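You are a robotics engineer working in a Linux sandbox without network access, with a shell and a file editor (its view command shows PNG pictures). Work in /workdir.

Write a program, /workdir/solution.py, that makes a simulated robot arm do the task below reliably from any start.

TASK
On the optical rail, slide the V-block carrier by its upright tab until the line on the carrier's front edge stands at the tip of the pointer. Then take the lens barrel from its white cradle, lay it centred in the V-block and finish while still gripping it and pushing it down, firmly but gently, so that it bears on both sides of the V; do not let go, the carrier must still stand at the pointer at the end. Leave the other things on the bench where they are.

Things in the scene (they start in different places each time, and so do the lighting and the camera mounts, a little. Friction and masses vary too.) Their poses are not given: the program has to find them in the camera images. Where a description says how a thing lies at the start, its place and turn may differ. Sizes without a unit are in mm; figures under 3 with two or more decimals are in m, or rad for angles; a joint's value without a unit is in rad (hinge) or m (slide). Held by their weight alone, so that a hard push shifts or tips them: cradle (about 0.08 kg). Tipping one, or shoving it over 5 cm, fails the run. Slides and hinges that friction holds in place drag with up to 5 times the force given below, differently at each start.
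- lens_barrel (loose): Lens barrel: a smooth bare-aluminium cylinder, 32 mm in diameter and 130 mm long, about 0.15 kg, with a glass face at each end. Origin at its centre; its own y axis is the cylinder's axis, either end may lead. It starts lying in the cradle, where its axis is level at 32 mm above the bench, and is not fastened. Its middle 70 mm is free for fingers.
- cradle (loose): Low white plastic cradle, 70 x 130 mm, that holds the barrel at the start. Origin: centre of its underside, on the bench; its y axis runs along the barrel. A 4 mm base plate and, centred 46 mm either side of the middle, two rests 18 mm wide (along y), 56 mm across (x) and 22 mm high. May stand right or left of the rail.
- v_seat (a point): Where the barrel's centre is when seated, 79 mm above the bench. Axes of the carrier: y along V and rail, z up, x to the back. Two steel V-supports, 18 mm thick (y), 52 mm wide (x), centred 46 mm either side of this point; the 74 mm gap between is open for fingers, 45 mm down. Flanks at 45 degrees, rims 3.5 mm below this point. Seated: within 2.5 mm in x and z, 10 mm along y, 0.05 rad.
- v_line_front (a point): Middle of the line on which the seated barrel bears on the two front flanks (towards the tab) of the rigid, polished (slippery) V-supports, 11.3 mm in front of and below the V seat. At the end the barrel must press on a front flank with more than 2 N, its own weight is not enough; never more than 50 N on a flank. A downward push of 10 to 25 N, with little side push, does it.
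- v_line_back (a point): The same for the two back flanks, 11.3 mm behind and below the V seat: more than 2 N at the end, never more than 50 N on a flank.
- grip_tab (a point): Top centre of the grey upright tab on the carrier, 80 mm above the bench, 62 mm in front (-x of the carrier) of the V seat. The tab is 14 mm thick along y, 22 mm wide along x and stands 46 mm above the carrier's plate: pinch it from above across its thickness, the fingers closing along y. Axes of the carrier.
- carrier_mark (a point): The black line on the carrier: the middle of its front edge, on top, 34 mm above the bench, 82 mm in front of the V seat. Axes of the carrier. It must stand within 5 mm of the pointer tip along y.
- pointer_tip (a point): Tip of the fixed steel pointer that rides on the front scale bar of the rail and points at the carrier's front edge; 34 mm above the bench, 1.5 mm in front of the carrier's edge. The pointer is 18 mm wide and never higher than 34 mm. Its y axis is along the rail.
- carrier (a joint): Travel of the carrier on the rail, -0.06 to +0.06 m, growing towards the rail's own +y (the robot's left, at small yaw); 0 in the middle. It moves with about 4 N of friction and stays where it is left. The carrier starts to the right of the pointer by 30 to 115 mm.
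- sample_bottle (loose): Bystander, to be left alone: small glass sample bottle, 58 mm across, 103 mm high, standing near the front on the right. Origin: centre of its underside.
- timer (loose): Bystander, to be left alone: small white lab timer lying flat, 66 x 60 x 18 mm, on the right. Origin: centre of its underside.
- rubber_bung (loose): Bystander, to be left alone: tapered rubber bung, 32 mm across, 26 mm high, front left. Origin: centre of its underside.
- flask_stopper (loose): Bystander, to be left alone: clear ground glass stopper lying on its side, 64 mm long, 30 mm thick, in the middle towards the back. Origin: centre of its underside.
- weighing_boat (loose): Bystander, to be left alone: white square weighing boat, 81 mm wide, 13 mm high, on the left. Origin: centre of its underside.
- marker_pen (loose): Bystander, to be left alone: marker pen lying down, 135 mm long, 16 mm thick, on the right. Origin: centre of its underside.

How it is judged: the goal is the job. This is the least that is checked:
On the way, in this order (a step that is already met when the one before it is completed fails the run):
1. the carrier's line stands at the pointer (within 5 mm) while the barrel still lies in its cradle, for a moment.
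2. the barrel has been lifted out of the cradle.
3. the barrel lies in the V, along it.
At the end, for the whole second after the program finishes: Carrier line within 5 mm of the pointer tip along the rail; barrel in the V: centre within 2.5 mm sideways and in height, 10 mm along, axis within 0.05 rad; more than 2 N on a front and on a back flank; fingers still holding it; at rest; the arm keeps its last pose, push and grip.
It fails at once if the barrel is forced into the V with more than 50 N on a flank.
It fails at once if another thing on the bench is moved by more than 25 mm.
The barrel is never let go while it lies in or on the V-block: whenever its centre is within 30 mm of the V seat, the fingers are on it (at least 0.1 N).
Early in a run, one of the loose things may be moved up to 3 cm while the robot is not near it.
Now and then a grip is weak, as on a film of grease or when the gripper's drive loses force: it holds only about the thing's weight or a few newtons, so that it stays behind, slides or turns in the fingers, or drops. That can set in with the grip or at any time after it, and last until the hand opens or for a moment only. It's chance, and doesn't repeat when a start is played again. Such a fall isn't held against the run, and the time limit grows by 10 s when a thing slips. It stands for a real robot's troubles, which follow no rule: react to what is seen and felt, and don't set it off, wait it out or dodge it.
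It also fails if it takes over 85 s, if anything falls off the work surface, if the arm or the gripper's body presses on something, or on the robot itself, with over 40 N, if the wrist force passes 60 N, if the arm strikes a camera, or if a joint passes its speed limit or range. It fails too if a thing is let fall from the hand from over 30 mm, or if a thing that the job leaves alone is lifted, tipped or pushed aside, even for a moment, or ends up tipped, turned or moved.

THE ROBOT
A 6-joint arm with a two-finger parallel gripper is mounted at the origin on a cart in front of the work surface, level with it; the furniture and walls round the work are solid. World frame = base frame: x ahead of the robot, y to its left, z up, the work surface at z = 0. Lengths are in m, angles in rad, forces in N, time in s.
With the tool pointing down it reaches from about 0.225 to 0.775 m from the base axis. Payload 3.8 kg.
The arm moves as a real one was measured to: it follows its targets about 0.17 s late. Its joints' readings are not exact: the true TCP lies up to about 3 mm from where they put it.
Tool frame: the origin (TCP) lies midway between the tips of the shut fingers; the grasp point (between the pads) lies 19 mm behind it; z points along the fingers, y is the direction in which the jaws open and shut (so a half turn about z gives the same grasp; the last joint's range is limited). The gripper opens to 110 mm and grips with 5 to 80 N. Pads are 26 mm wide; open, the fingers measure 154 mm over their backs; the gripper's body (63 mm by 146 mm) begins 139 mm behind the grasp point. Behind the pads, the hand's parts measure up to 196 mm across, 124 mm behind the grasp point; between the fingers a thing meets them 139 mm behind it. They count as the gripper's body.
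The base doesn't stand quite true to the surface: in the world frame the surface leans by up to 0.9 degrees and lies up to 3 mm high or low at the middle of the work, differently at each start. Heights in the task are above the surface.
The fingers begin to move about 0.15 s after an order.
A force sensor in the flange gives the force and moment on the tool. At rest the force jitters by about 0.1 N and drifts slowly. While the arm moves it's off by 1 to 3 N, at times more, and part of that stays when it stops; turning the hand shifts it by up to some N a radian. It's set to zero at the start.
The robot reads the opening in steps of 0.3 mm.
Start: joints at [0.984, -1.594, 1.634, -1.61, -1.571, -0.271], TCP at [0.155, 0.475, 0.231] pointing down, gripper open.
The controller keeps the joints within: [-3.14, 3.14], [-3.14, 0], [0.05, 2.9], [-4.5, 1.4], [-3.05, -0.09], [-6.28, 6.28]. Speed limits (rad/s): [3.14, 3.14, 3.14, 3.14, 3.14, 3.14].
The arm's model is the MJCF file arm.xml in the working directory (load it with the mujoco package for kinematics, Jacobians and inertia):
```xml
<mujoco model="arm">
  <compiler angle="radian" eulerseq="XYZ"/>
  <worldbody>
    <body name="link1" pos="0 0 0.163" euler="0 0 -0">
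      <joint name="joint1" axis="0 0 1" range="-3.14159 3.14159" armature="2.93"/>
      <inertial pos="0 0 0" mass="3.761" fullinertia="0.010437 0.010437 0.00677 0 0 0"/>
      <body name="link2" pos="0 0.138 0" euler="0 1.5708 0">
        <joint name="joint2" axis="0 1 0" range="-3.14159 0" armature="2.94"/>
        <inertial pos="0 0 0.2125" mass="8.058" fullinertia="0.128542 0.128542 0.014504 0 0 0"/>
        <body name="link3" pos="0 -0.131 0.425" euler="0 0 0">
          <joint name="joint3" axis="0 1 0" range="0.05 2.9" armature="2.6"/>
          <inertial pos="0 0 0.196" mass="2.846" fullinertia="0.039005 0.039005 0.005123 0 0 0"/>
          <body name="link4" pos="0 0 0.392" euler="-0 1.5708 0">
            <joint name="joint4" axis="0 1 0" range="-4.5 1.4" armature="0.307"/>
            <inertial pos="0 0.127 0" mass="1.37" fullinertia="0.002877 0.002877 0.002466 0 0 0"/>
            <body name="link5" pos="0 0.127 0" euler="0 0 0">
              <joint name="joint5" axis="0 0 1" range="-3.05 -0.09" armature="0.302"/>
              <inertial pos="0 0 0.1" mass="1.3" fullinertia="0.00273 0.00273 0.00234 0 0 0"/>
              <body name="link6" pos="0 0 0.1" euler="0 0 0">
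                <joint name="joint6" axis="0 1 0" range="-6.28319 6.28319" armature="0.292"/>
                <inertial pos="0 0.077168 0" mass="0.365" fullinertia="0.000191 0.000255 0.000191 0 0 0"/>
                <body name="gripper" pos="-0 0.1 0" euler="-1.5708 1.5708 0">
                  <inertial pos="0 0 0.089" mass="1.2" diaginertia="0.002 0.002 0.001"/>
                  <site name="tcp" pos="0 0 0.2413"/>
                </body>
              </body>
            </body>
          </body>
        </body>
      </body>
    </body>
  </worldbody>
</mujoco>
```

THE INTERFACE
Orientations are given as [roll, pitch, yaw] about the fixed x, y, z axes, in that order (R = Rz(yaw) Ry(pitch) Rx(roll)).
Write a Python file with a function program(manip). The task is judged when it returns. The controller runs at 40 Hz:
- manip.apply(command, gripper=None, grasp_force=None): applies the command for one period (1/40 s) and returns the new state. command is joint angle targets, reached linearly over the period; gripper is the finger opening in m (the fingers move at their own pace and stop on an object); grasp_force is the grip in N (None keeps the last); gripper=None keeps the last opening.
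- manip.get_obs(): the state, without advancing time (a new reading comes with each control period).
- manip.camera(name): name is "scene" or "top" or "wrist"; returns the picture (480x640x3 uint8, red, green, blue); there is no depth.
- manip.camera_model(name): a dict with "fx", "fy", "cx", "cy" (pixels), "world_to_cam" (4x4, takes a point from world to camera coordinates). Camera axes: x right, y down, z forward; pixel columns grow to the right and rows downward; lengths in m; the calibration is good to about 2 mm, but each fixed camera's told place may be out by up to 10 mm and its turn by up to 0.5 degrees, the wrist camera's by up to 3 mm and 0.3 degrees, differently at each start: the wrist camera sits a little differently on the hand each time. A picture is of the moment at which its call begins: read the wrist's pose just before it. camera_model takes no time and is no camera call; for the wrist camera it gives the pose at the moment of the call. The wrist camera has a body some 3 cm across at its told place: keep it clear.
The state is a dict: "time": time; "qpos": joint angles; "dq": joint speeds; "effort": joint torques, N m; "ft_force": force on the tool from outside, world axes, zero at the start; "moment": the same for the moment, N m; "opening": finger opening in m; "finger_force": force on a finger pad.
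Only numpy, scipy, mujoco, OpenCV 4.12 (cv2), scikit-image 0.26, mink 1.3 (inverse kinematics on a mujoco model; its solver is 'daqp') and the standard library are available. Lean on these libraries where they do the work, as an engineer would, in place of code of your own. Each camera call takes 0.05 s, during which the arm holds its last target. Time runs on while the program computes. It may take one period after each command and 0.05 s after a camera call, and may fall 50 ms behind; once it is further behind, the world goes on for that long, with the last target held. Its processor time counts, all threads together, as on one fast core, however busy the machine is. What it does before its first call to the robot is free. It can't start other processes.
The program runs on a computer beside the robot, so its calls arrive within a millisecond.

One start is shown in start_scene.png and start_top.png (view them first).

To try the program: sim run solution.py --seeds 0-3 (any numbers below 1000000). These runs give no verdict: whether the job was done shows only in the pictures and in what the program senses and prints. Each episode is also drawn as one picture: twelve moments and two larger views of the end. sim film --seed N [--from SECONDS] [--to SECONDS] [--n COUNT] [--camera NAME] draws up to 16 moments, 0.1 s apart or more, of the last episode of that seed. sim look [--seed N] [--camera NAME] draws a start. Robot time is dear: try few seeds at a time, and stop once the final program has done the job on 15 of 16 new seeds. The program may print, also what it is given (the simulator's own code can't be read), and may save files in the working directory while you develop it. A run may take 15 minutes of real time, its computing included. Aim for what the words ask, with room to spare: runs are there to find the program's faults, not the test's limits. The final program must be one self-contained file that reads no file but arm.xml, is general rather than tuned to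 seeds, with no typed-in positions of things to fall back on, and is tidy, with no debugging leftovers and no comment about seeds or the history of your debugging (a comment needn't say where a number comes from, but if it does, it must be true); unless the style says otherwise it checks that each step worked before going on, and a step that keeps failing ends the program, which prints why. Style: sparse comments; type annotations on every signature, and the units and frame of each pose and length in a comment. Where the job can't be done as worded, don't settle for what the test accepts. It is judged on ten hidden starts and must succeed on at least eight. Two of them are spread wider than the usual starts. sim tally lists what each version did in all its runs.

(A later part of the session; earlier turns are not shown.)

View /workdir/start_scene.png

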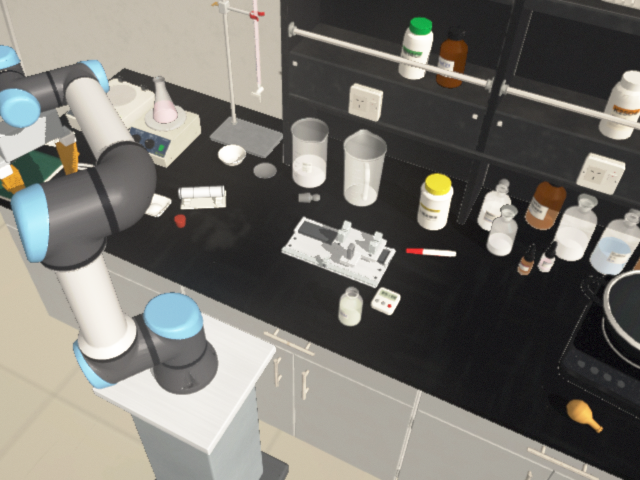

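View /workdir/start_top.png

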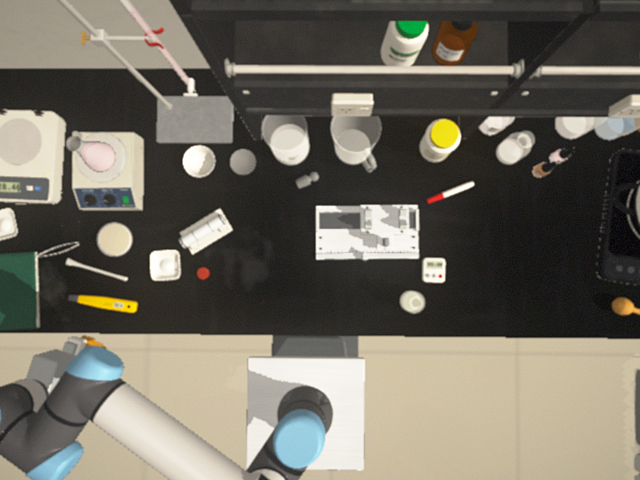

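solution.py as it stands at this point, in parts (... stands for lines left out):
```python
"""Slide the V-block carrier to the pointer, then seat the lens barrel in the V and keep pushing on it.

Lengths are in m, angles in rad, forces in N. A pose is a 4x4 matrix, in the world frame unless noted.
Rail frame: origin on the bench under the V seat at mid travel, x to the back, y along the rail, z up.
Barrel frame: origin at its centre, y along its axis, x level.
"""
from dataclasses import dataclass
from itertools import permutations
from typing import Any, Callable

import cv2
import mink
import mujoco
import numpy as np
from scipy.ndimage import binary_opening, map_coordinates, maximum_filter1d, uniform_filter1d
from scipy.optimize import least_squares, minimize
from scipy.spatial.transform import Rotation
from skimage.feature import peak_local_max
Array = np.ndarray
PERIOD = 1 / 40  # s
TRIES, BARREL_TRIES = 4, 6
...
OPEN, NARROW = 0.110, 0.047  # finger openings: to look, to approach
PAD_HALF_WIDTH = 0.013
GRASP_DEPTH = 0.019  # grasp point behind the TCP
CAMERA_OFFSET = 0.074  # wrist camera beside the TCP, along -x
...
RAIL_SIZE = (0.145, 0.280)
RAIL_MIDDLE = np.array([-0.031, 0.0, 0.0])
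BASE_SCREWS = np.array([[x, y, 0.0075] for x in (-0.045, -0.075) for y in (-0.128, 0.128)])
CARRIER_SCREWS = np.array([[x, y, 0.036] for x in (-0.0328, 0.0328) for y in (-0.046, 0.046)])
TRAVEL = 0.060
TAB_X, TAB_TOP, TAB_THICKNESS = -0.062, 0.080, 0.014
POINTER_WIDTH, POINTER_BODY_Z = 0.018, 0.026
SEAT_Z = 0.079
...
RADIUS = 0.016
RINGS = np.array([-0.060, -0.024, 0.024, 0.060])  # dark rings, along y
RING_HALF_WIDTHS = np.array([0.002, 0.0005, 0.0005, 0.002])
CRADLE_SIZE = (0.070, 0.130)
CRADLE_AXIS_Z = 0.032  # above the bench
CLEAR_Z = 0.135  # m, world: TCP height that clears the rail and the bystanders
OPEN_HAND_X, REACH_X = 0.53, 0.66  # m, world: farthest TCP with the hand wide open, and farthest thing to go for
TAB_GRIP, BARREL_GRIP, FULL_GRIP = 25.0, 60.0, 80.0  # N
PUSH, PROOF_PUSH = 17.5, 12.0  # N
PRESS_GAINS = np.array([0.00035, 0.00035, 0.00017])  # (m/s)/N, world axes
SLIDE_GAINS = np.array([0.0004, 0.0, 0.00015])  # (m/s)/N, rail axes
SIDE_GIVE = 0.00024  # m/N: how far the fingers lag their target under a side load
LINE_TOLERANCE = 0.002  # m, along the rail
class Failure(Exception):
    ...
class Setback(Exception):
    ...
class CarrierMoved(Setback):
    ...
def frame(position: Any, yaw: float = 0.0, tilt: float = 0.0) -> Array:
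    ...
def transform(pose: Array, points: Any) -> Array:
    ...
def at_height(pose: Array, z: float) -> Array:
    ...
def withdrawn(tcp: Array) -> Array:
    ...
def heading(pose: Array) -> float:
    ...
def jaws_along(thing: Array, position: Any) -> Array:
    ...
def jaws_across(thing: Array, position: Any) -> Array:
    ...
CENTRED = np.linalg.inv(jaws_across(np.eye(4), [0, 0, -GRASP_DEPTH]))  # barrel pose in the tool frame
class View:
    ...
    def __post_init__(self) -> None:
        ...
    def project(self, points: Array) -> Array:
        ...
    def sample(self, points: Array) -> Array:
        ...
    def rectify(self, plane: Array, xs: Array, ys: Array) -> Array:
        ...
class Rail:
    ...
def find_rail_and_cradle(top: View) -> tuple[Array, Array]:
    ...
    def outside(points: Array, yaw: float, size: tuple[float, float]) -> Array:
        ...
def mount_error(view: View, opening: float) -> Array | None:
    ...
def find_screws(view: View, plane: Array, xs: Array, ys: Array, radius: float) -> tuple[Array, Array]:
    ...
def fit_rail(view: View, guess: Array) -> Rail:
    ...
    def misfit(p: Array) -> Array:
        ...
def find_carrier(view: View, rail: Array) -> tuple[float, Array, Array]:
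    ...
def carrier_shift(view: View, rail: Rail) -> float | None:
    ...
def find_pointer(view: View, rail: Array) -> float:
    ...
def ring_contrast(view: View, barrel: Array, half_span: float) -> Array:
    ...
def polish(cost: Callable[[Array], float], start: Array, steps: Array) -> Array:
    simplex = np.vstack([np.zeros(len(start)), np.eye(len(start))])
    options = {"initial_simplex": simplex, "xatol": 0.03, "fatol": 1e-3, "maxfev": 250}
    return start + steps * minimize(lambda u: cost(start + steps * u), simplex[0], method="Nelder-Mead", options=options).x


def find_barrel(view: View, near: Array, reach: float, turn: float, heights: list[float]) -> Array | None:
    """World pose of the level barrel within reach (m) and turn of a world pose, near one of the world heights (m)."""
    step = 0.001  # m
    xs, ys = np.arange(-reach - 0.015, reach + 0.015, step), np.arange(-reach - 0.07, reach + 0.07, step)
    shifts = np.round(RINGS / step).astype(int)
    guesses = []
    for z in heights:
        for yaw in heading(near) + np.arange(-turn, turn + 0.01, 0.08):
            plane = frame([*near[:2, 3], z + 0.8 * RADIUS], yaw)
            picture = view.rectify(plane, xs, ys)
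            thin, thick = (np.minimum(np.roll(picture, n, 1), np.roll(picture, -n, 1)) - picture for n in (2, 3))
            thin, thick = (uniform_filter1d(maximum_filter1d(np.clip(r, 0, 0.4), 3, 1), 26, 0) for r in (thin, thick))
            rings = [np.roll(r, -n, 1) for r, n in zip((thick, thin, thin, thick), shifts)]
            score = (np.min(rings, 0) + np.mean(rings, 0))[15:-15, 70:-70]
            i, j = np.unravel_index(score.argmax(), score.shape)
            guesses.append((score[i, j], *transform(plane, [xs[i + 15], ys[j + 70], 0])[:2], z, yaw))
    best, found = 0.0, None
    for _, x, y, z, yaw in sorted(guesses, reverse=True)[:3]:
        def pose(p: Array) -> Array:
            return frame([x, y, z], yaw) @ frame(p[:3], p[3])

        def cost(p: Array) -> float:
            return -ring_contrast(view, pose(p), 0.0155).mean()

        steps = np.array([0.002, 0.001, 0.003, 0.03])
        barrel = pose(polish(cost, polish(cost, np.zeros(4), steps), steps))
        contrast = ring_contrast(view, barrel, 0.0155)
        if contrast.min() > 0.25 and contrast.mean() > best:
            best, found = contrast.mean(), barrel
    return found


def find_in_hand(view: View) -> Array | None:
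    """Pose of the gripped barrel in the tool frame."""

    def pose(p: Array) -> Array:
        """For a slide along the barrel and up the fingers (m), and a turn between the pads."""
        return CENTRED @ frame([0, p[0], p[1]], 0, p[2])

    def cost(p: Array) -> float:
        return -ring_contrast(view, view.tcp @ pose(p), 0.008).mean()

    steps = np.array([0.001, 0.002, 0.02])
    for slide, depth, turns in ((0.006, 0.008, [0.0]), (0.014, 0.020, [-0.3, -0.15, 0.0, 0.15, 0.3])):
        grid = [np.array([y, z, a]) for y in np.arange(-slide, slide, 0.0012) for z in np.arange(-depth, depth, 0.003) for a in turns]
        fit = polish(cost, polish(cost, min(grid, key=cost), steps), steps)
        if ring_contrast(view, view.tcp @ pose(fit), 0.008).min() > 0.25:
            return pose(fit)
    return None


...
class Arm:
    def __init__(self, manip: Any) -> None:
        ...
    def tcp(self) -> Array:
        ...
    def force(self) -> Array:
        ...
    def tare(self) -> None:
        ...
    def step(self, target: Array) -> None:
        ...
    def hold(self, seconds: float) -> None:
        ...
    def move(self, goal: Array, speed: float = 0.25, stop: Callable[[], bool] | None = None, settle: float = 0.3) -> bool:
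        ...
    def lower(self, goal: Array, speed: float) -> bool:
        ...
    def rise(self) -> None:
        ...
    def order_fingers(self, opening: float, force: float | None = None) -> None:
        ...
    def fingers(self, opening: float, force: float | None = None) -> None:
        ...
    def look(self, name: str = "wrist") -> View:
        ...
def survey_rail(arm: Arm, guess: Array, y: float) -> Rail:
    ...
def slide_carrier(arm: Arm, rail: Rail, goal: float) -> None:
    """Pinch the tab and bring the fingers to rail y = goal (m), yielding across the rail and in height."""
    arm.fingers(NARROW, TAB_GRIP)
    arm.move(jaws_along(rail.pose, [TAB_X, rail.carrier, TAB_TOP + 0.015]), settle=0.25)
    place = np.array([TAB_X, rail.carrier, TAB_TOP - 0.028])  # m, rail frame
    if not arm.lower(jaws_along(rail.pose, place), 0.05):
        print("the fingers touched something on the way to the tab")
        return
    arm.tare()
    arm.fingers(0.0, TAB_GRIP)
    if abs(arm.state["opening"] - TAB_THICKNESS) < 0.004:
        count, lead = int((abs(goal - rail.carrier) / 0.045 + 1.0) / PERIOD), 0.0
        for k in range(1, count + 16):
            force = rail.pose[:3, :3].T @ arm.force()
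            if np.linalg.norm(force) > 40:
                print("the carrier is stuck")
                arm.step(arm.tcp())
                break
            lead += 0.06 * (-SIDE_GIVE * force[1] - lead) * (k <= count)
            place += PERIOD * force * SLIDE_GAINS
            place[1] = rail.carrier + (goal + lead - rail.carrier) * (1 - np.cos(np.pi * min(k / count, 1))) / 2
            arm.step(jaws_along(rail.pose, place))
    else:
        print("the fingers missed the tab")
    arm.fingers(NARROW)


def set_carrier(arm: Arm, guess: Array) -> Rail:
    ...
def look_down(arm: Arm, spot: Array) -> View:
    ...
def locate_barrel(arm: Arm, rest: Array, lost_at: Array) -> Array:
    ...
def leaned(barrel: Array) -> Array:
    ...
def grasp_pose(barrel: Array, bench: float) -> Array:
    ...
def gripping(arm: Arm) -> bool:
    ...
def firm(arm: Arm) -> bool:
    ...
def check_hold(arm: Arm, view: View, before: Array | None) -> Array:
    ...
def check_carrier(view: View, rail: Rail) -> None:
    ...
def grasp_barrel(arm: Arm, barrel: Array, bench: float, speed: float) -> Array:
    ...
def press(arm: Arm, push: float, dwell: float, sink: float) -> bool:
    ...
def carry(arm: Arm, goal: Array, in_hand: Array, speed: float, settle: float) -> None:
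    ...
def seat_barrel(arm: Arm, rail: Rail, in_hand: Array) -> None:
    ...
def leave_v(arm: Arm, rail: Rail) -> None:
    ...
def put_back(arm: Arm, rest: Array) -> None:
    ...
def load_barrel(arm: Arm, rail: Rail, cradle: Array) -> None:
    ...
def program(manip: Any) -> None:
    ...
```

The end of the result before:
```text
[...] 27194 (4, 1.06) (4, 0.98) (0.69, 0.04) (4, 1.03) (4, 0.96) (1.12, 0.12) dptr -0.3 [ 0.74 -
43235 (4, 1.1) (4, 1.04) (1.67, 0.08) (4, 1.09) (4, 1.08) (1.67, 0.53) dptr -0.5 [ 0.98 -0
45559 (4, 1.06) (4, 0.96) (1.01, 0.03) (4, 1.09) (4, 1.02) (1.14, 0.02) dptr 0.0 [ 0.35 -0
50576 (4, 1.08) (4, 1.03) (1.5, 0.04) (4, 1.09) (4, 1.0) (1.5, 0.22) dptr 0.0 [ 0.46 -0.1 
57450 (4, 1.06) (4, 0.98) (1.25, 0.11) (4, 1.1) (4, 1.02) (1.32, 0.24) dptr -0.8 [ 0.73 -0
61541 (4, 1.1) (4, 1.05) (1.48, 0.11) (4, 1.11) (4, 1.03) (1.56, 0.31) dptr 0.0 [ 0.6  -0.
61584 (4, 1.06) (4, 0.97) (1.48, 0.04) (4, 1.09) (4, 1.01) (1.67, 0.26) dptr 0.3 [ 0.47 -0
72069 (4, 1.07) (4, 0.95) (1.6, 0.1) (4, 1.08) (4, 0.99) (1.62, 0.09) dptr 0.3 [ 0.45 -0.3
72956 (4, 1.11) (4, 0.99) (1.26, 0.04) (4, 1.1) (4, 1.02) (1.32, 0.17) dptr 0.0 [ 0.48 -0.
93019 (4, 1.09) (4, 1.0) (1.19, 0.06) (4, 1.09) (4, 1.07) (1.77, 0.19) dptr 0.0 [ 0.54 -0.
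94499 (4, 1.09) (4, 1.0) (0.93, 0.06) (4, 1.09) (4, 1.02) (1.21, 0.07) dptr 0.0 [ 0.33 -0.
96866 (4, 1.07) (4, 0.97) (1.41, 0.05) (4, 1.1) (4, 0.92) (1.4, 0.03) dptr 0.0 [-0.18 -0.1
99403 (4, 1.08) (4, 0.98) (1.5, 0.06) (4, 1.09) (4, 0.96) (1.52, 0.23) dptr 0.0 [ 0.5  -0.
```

```bash
cd /workdir; python3 - <<'E'
s=open('solution.py').read()
s=s.replace('''        count, lead = int((abs(goal - rail.carrier) / 0.045 + 1.0) / PERIOD), 0.0
''','''        count = int((abs(goal - rail.carrier) / 0.045 + 1.0) / PERIOD)
        lead = 0.0  # m, rail y: makes up for the arm giving way under the drag
''')
s=s.replace('''        def pose(p: Array) -> Array:
            return frame([x, y, z], yaw)''','''        def pose(p: Array) -> Array:
            """World pose for a shift (m, the guess's frame) and a turn."""
            return frame([x, y, z], yaw)''')
s=s.replace('''    return start + steps * minimize(lambda u: cost(start + steps * u), simplex[0], method="Nelder-Mead", options=options).x
''','''    result = minimize(lambda u: cost(start + steps * u), simplex[0], method="Nelder-Mead", options=options)
    return start + steps * result.x
''')
s=s.replace('''        grid = [np.array([y, z, a]) for y in np.arange(-slide, slide, 0.0012) for z in np.arange(-depth, depth, 0.003) for a in turns]
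''','''        grid = np.array(list(product(np.arange(-slide, slide, 0.0012), np.arange(-depth, depth, 0.003), turns)))
''').replace("import permutations","import permutations, product")
open('solution.py','w').write(s)
E
sim run solution.py --seeds 500-507
```

```text
seed 500: ran (56.05 s, 0.3 s of it while the program computed)
  peaks (forces smoothed over 0.04 s; joint_speed as a share of its limit): {'wrist_N': 15.45, 'joint_speed': 0.56}
  printed:
    the line stands -0.8 mm from the pointer
    the barrel gives way in a grip of 60 N
    the barrel gives way in a grip of 80 N
    trying again: the grip is too weak for the push
    seated, +0.2 mm off centre, pushing with 16.3 N down and 0.5 N sideways
seed 501: ran (31.91 s, 0.28 s of it while the program computed)
  peaks (forces smoothed over 0.04 s; joint_speed as a share of its limit): {'wrist_N': 15.88, 'joint_speed': 0.35}
  printed:
    the line stands -1.1 mm from the pointer
    seated, +0.0 mm off centre, pushing with 16.4 N down and 0.7 N sideways
seed 502: ran (33.57 s, 0.3 s of it while the program computed)
  peaks (forces smoothed over 0.04 s; joint_speed as a share of its limit): {'wrist_N': 14.14, 'joint_speed': 0.58}
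  printed:
    the line stands -0.5 mm from the pointer
    trying again: the grip does not hold a trial push
    seated, +1.1 mm off centre, pushing with 16.5 N down and 0.5 N sideways
seed 503: ran (29.32 s, 0.28 s of it while the program computed)
  peaks (forces smoothed over 0.04 s; joint_speed as a share of its limit): {'wrist_N': 14.92, 'joint_speed': 0.57}
  printed:
    the line stands +0.1 mm from the pointer
    seated, +0.6 mm off centre, pushing with 16.2 N down and 0.8 N sideways
seed 504: ran (31.47 s, 0.29 s of it while the program computed)
  peaks (forces smoothed over 0.04 s; joint_speed as a share of its limit): {'wrist_N': 14.54, 'joint_speed': 0.55}
  printed:
    the line stands +0.2 mm from the pointer
    seated, -0.1 mm off centre, pushing with 16.6 N down and 0.6 N sideways
seed 505: ran (30.35 s, 0.3 s of it while the program computed)
  peaks (forces smoothed over 0.04 s; joint_speed as a share of its limit): {'wrist_N': 14.6, 'joint_speed': 0.62}
  printed:
    the line stands -0.3 mm from the pointer
    seated, -0.2 mm off centre, pushing with 16.3 N down and 0.7 N sideways
seed 506: ran (35.76 s, 0.28 s of it while the program computed)
  peaks (forces smoothed over 0.04 s; joint_speed as a share of its limit): {'wrist_N': 15.28, 'joint_speed': 0.49}
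  printed:
    the line stands -1.0 mm from the pointer
    trying again: the grip does not hold a trial push
    seated, -0.2 mm off centre, pushing with 16.5 N down and 1.0 N sideways
seed 507: ran (32.49 s, 0.27 s of it while the program computed)
  peaks (forces smoothed over 0.04 s; joint_speed as a share of its limit): {'wrist_N': 15.47, 'joint_speed': 0.46}
  printed:
    the line stands -0.7 mm from the pointer
    seated, +0.2 mm off centre, pushing with 16.4 N down and 0.4 N sideways
seed 500 drawn, picture: /workdir/pics/film_34_500.png
seed 501 drawn, picture: /workdir/pics/film_34_501.png
seed 502 drawn, picture: /workdir/pics/film_34_502.png
seed 503 drawn, picture: /workdir/pics/film_34_503.png
seed 504 drawn, picture: /workdir/pics/film_34_504.png
seed 505 drawn, picture: /workdir/pics/film_34_505.png
seed 506 drawn, picture: /workdir/pics/film_34_506.png
seed 507 drawn, picture: /workdir/pics/film_34_507.png
8 run
```

View /workdir/pics/film_34_500.png

```bash
cd /workdir; sim run solution.py --seeds 508-515 | grep -v drawn
```

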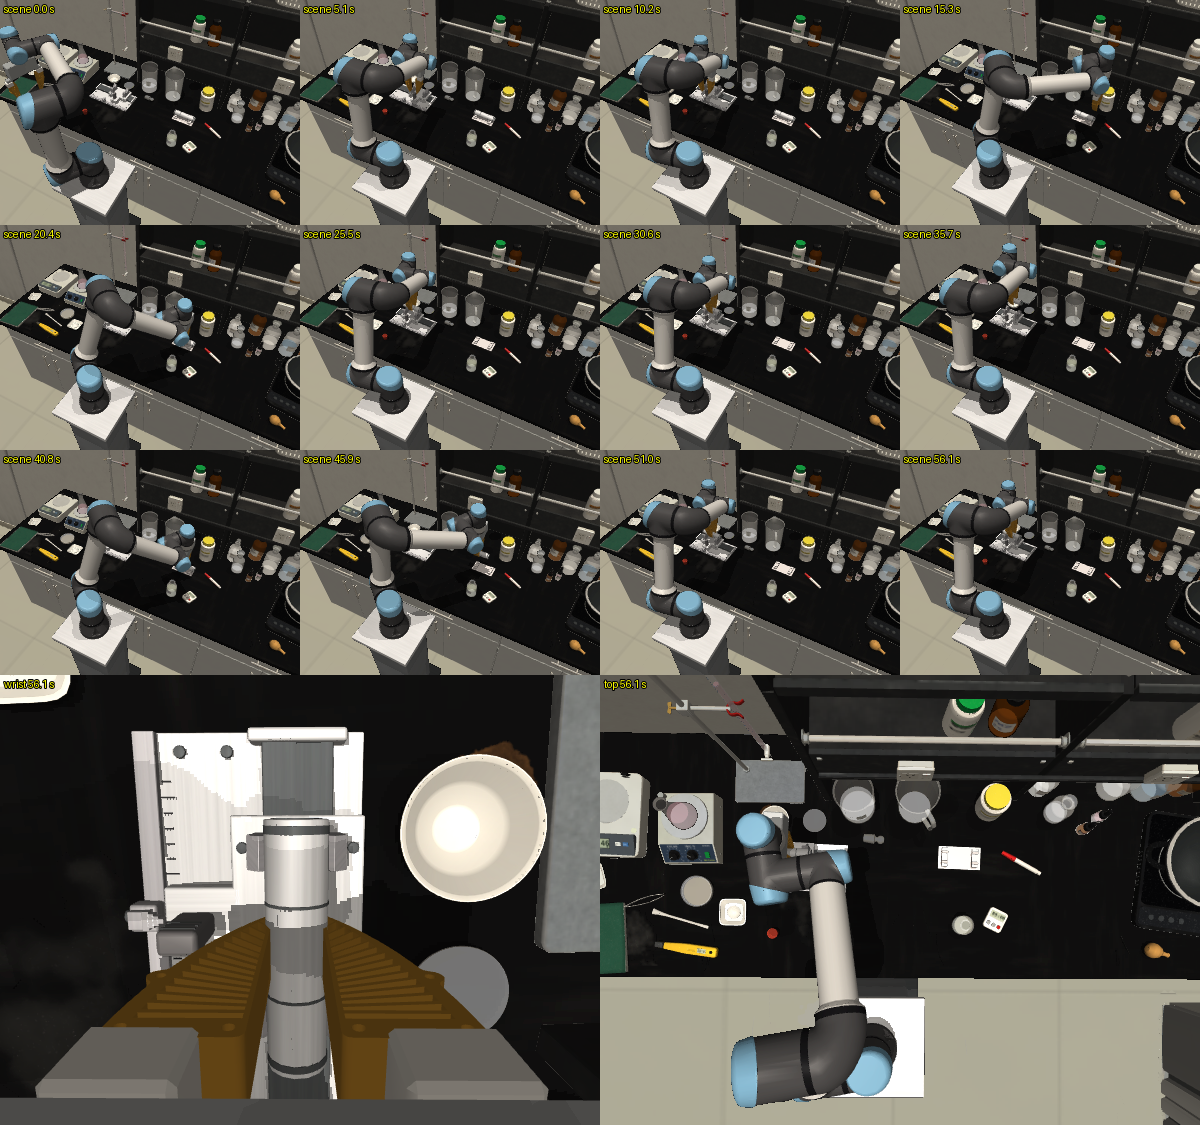

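```text
seed 508: ran (34.76 s, 0.28 s of it while the program computed)
  peaks (forces smoothed over 0.04 s; joint_speed as a share of its limit): {'wrist_N': 15.1, 'joint_speed': 0.57}
  printed:
    the line stands +0.2 mm from the pointer
    trying again: the grip does not hold a trial push
    seated, +0.3 mm off centre, pushing with 16.8 N down and 0.6 N sideways
seed 509: ran (32.12 s, 0.28 s of it while the program computed)
  peaks (forces smoothed over 0.04 s; joint_speed as a share of its limit): {'wrist_N': 15.02, 'joint_speed': 0.31}
  printed:
    the line stands -0.1 mm from the pointer
    seated, +0.9 mm off centre, pushing with 16.5 N down and 0.5 N sideways
seed 510: ran (30.06 s, 0.28 s of it while the program computed)
  peaks (forces smoothed over 0.04 s; joint_speed as a share of its limit): {'wrist_N': 15.71, 'joint_speed': 0.3}
  printed:
    the line stands -0.7 mm from the pointer
    seated, +0.3 mm off centre, pushing with 16.7 N down and 0.4 N sideways
seed 511: ran (31.08 s, 0.28 s of it while the program computed)
  peaks (forces smoothed over 0.04 s; joint_speed as a share of its limit): {'wrist_N': 15.77, 'joint_speed': 0.41}
  printed:
    the line stands -0.1 mm from the pointer
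    seated, -0.5 mm off centre, pushing with 16.4 N down and 0.4 N sideways
seed 512: ran (32.51 s, 0.28 s of it while the program computed)
  peaks (forces smoothed over 0.04 s; joint_speed as a share of its limit): {'wrist_N': 14.9, 'joint_speed': 0.31}
  printed:
    the line stands -0.8 mm from the pointer
    seated, +0.4 mm off centre, pushing with 16.5 N down and 0.4 N sideways
seed 513: ran (29.98 s, 0.28 s of it while the program computed)
  peaks (forces smoothed over 0.04 s; joint_speed as a share of its limit): {'wrist_N': 14.82, 'joint_speed': 0.56}
  printed:
    the line stands +0.8 mm from the pointer
    seated, +0.1 mm off centre, pushing with 16.6 N down and 0.6 N sideways
seed 514: ran (31.8 s, 0.28 s of it while the program computed)
  peaks (forces smoothed over 0.04 s; joint_speed as a share of its limit): {'wrist_N': 15.14, 'joint_speed': 0.32}
  printed:
    the line stands -0.3 mm from the pointer
    seated, +0.3 mm off centre, pushing with 16.5 N down and 0.4 N sideways
seed 515: ran (31.26 s, 0.28 s of it while the program computed)
  peaks (forces smoothed over 0.04 s; joint_speed as a share of its limit): {'wrist_N': 15.5, 'joint_speed': 0.53}
  printed:
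    the line stands +0.8 mm from the pointer
    seated, -0.1 mm off centre, pushing with 16.2 N down and 0.8 N sideways
8 run
```

```bash
cd /workdir; python3 - <<'E'
import cv2,glob,numpy as np
fs=[glob.glob(f'pics/film_*_{s}.png')[0] for s in range(500,516)]
W=[cv2.imread(f)[700:1100,90:420] for f in fs]
cv2.imwrite('m.png',np.vstack([np.hstack(W[i:i+4]) for i in range(0,16,4)]))
T=[]
for f in fs:
    im=cv2.imread(f); T.append(np.hstack([cv2.resize(x,None,fx=1.7,fy=1.7,interpolation=cv2.INTER_CUBIC) for x in(im[70:170,60:240],im[520:620,960:1140])]))
cv2.imwrite('m2.png',np.vstack([np.hstack(T[i:i+2]) for i in range(0,16,2)]))
E
sim tally
```

View /workdir/m.png

View /workdir/m2.png

```text
version 1, dev/p0.py: 1 runs, on seeds 1; peak wrist force 0 N, highest fall 0 mm, largest shift of a thing to be left alone 0 mm
version 2, dev/run.py: 1 runs, on seeds 1; peak wrist force 2 N, highest fall 0 mm, largest shift of a thing to be left alone 0 mm
version 3, dev/run.py: 1 runs, on seeds 2; peak wrist force 15 N, highest fall 0 mm, largest shift of a thing to be left alone 0 mm
version 4, dev/run.py: 1 runs, on seeds 4; peak wrist force 15 N, highest fall 0 mm, largest shift of a thing to be left alone 1 mm
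version 5, dev/run.py: 4 runs, on seeds 14,18-20; peak wrist force 60 N, highest fall 0 mm, largest shift of a thing to be left alone 1 mm
version 6, dev/run.py: 4 runs, on seeds 14,19-20,125; peak wrist force 15 N, highest fall 0 mm, largest shift of a thing to be left alone 1 mm
version 7, dev/run.py: 6 runs, on seeds 30-35; peak wrist force 15 N, highest fall 0 mm, largest shift of a thing to be left alone 1 mm
version 8, dev/run_bench.py: 1 runs, on seeds 33; peak wrist force 31 N, highest fall 0 mm, largest shift of a thing to be left alone 1 mm
version 9, dev/run_weak.py: 1 runs, on seeds 32; peak wrist force 15 N, highest fall 0 mm, largest shift of a thing to be left alone 0 mm
version 10, dev/run.py: 6 runs, on seeds 40-45; peak wrist force 16 N, highest fall 0 mm, largest shift of a thing to be left alone 1 mm
version 11, solution.py as it stands: 16 runs, on seeds 500-515; peak wrist force 16 N, highest fall 2 mm, largest shift of a thing to be left alone 1 mm
```

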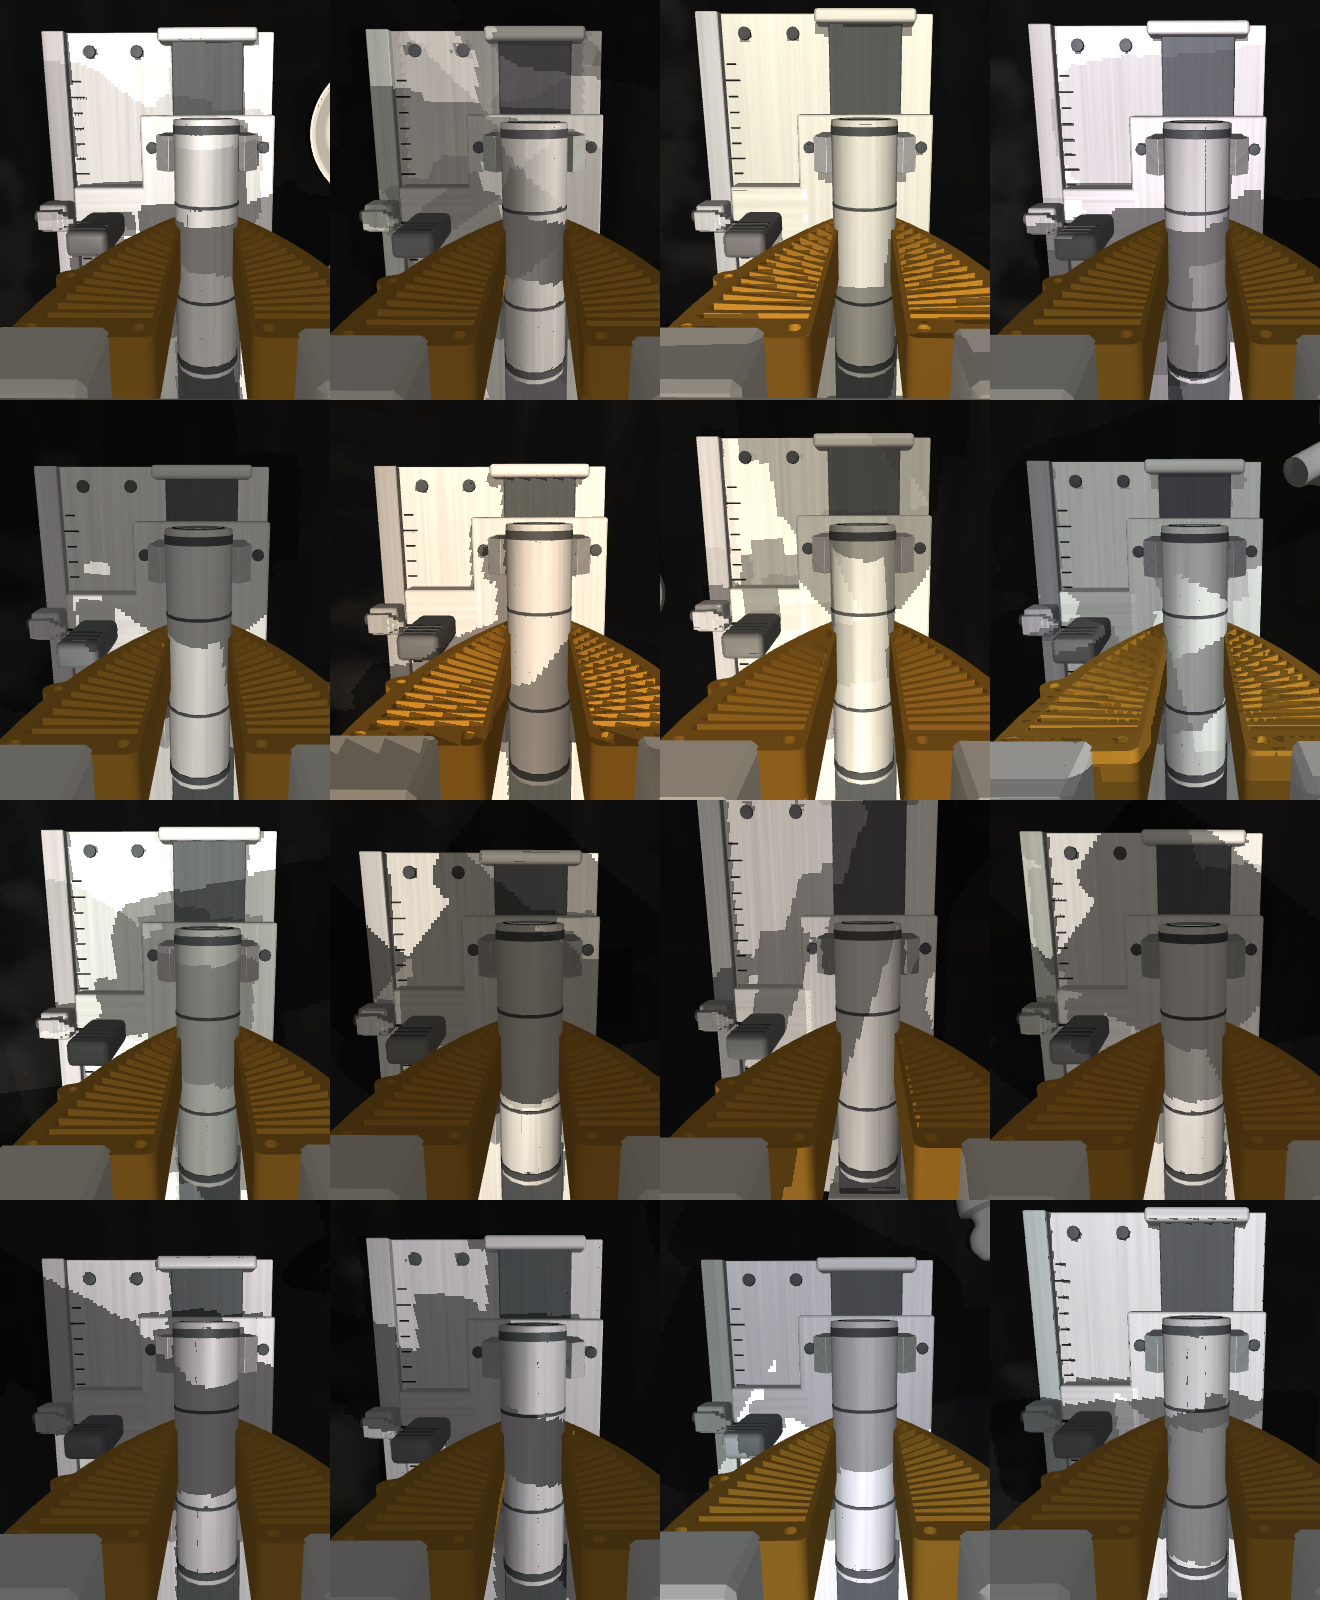

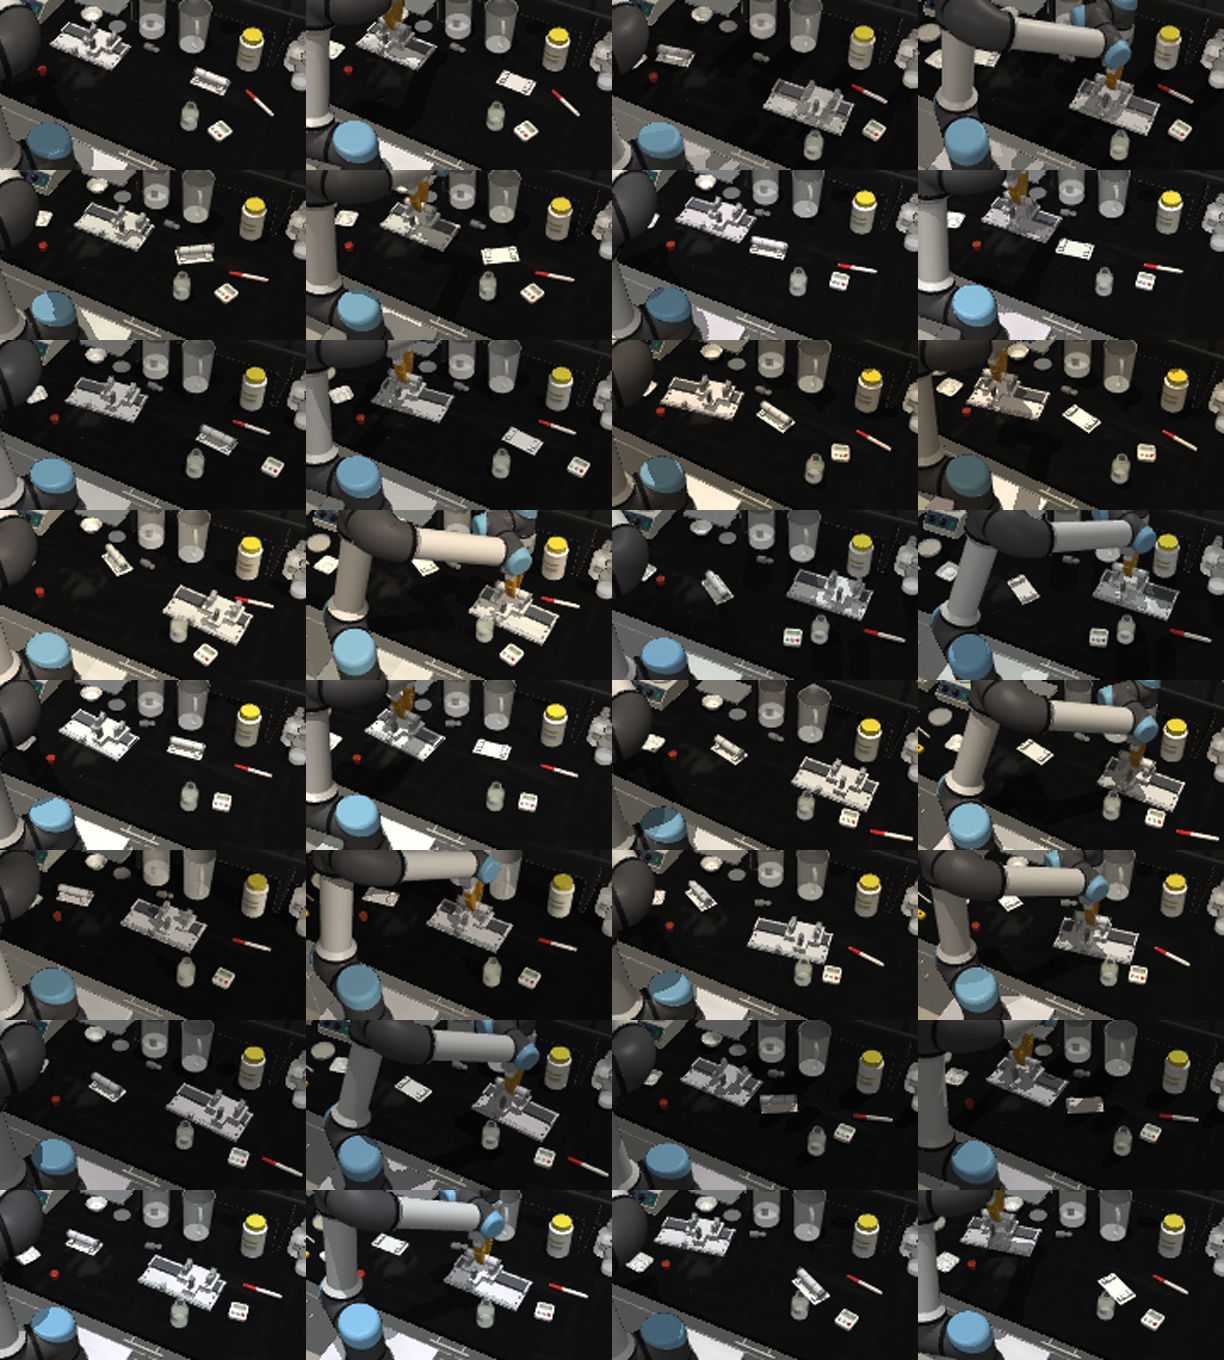

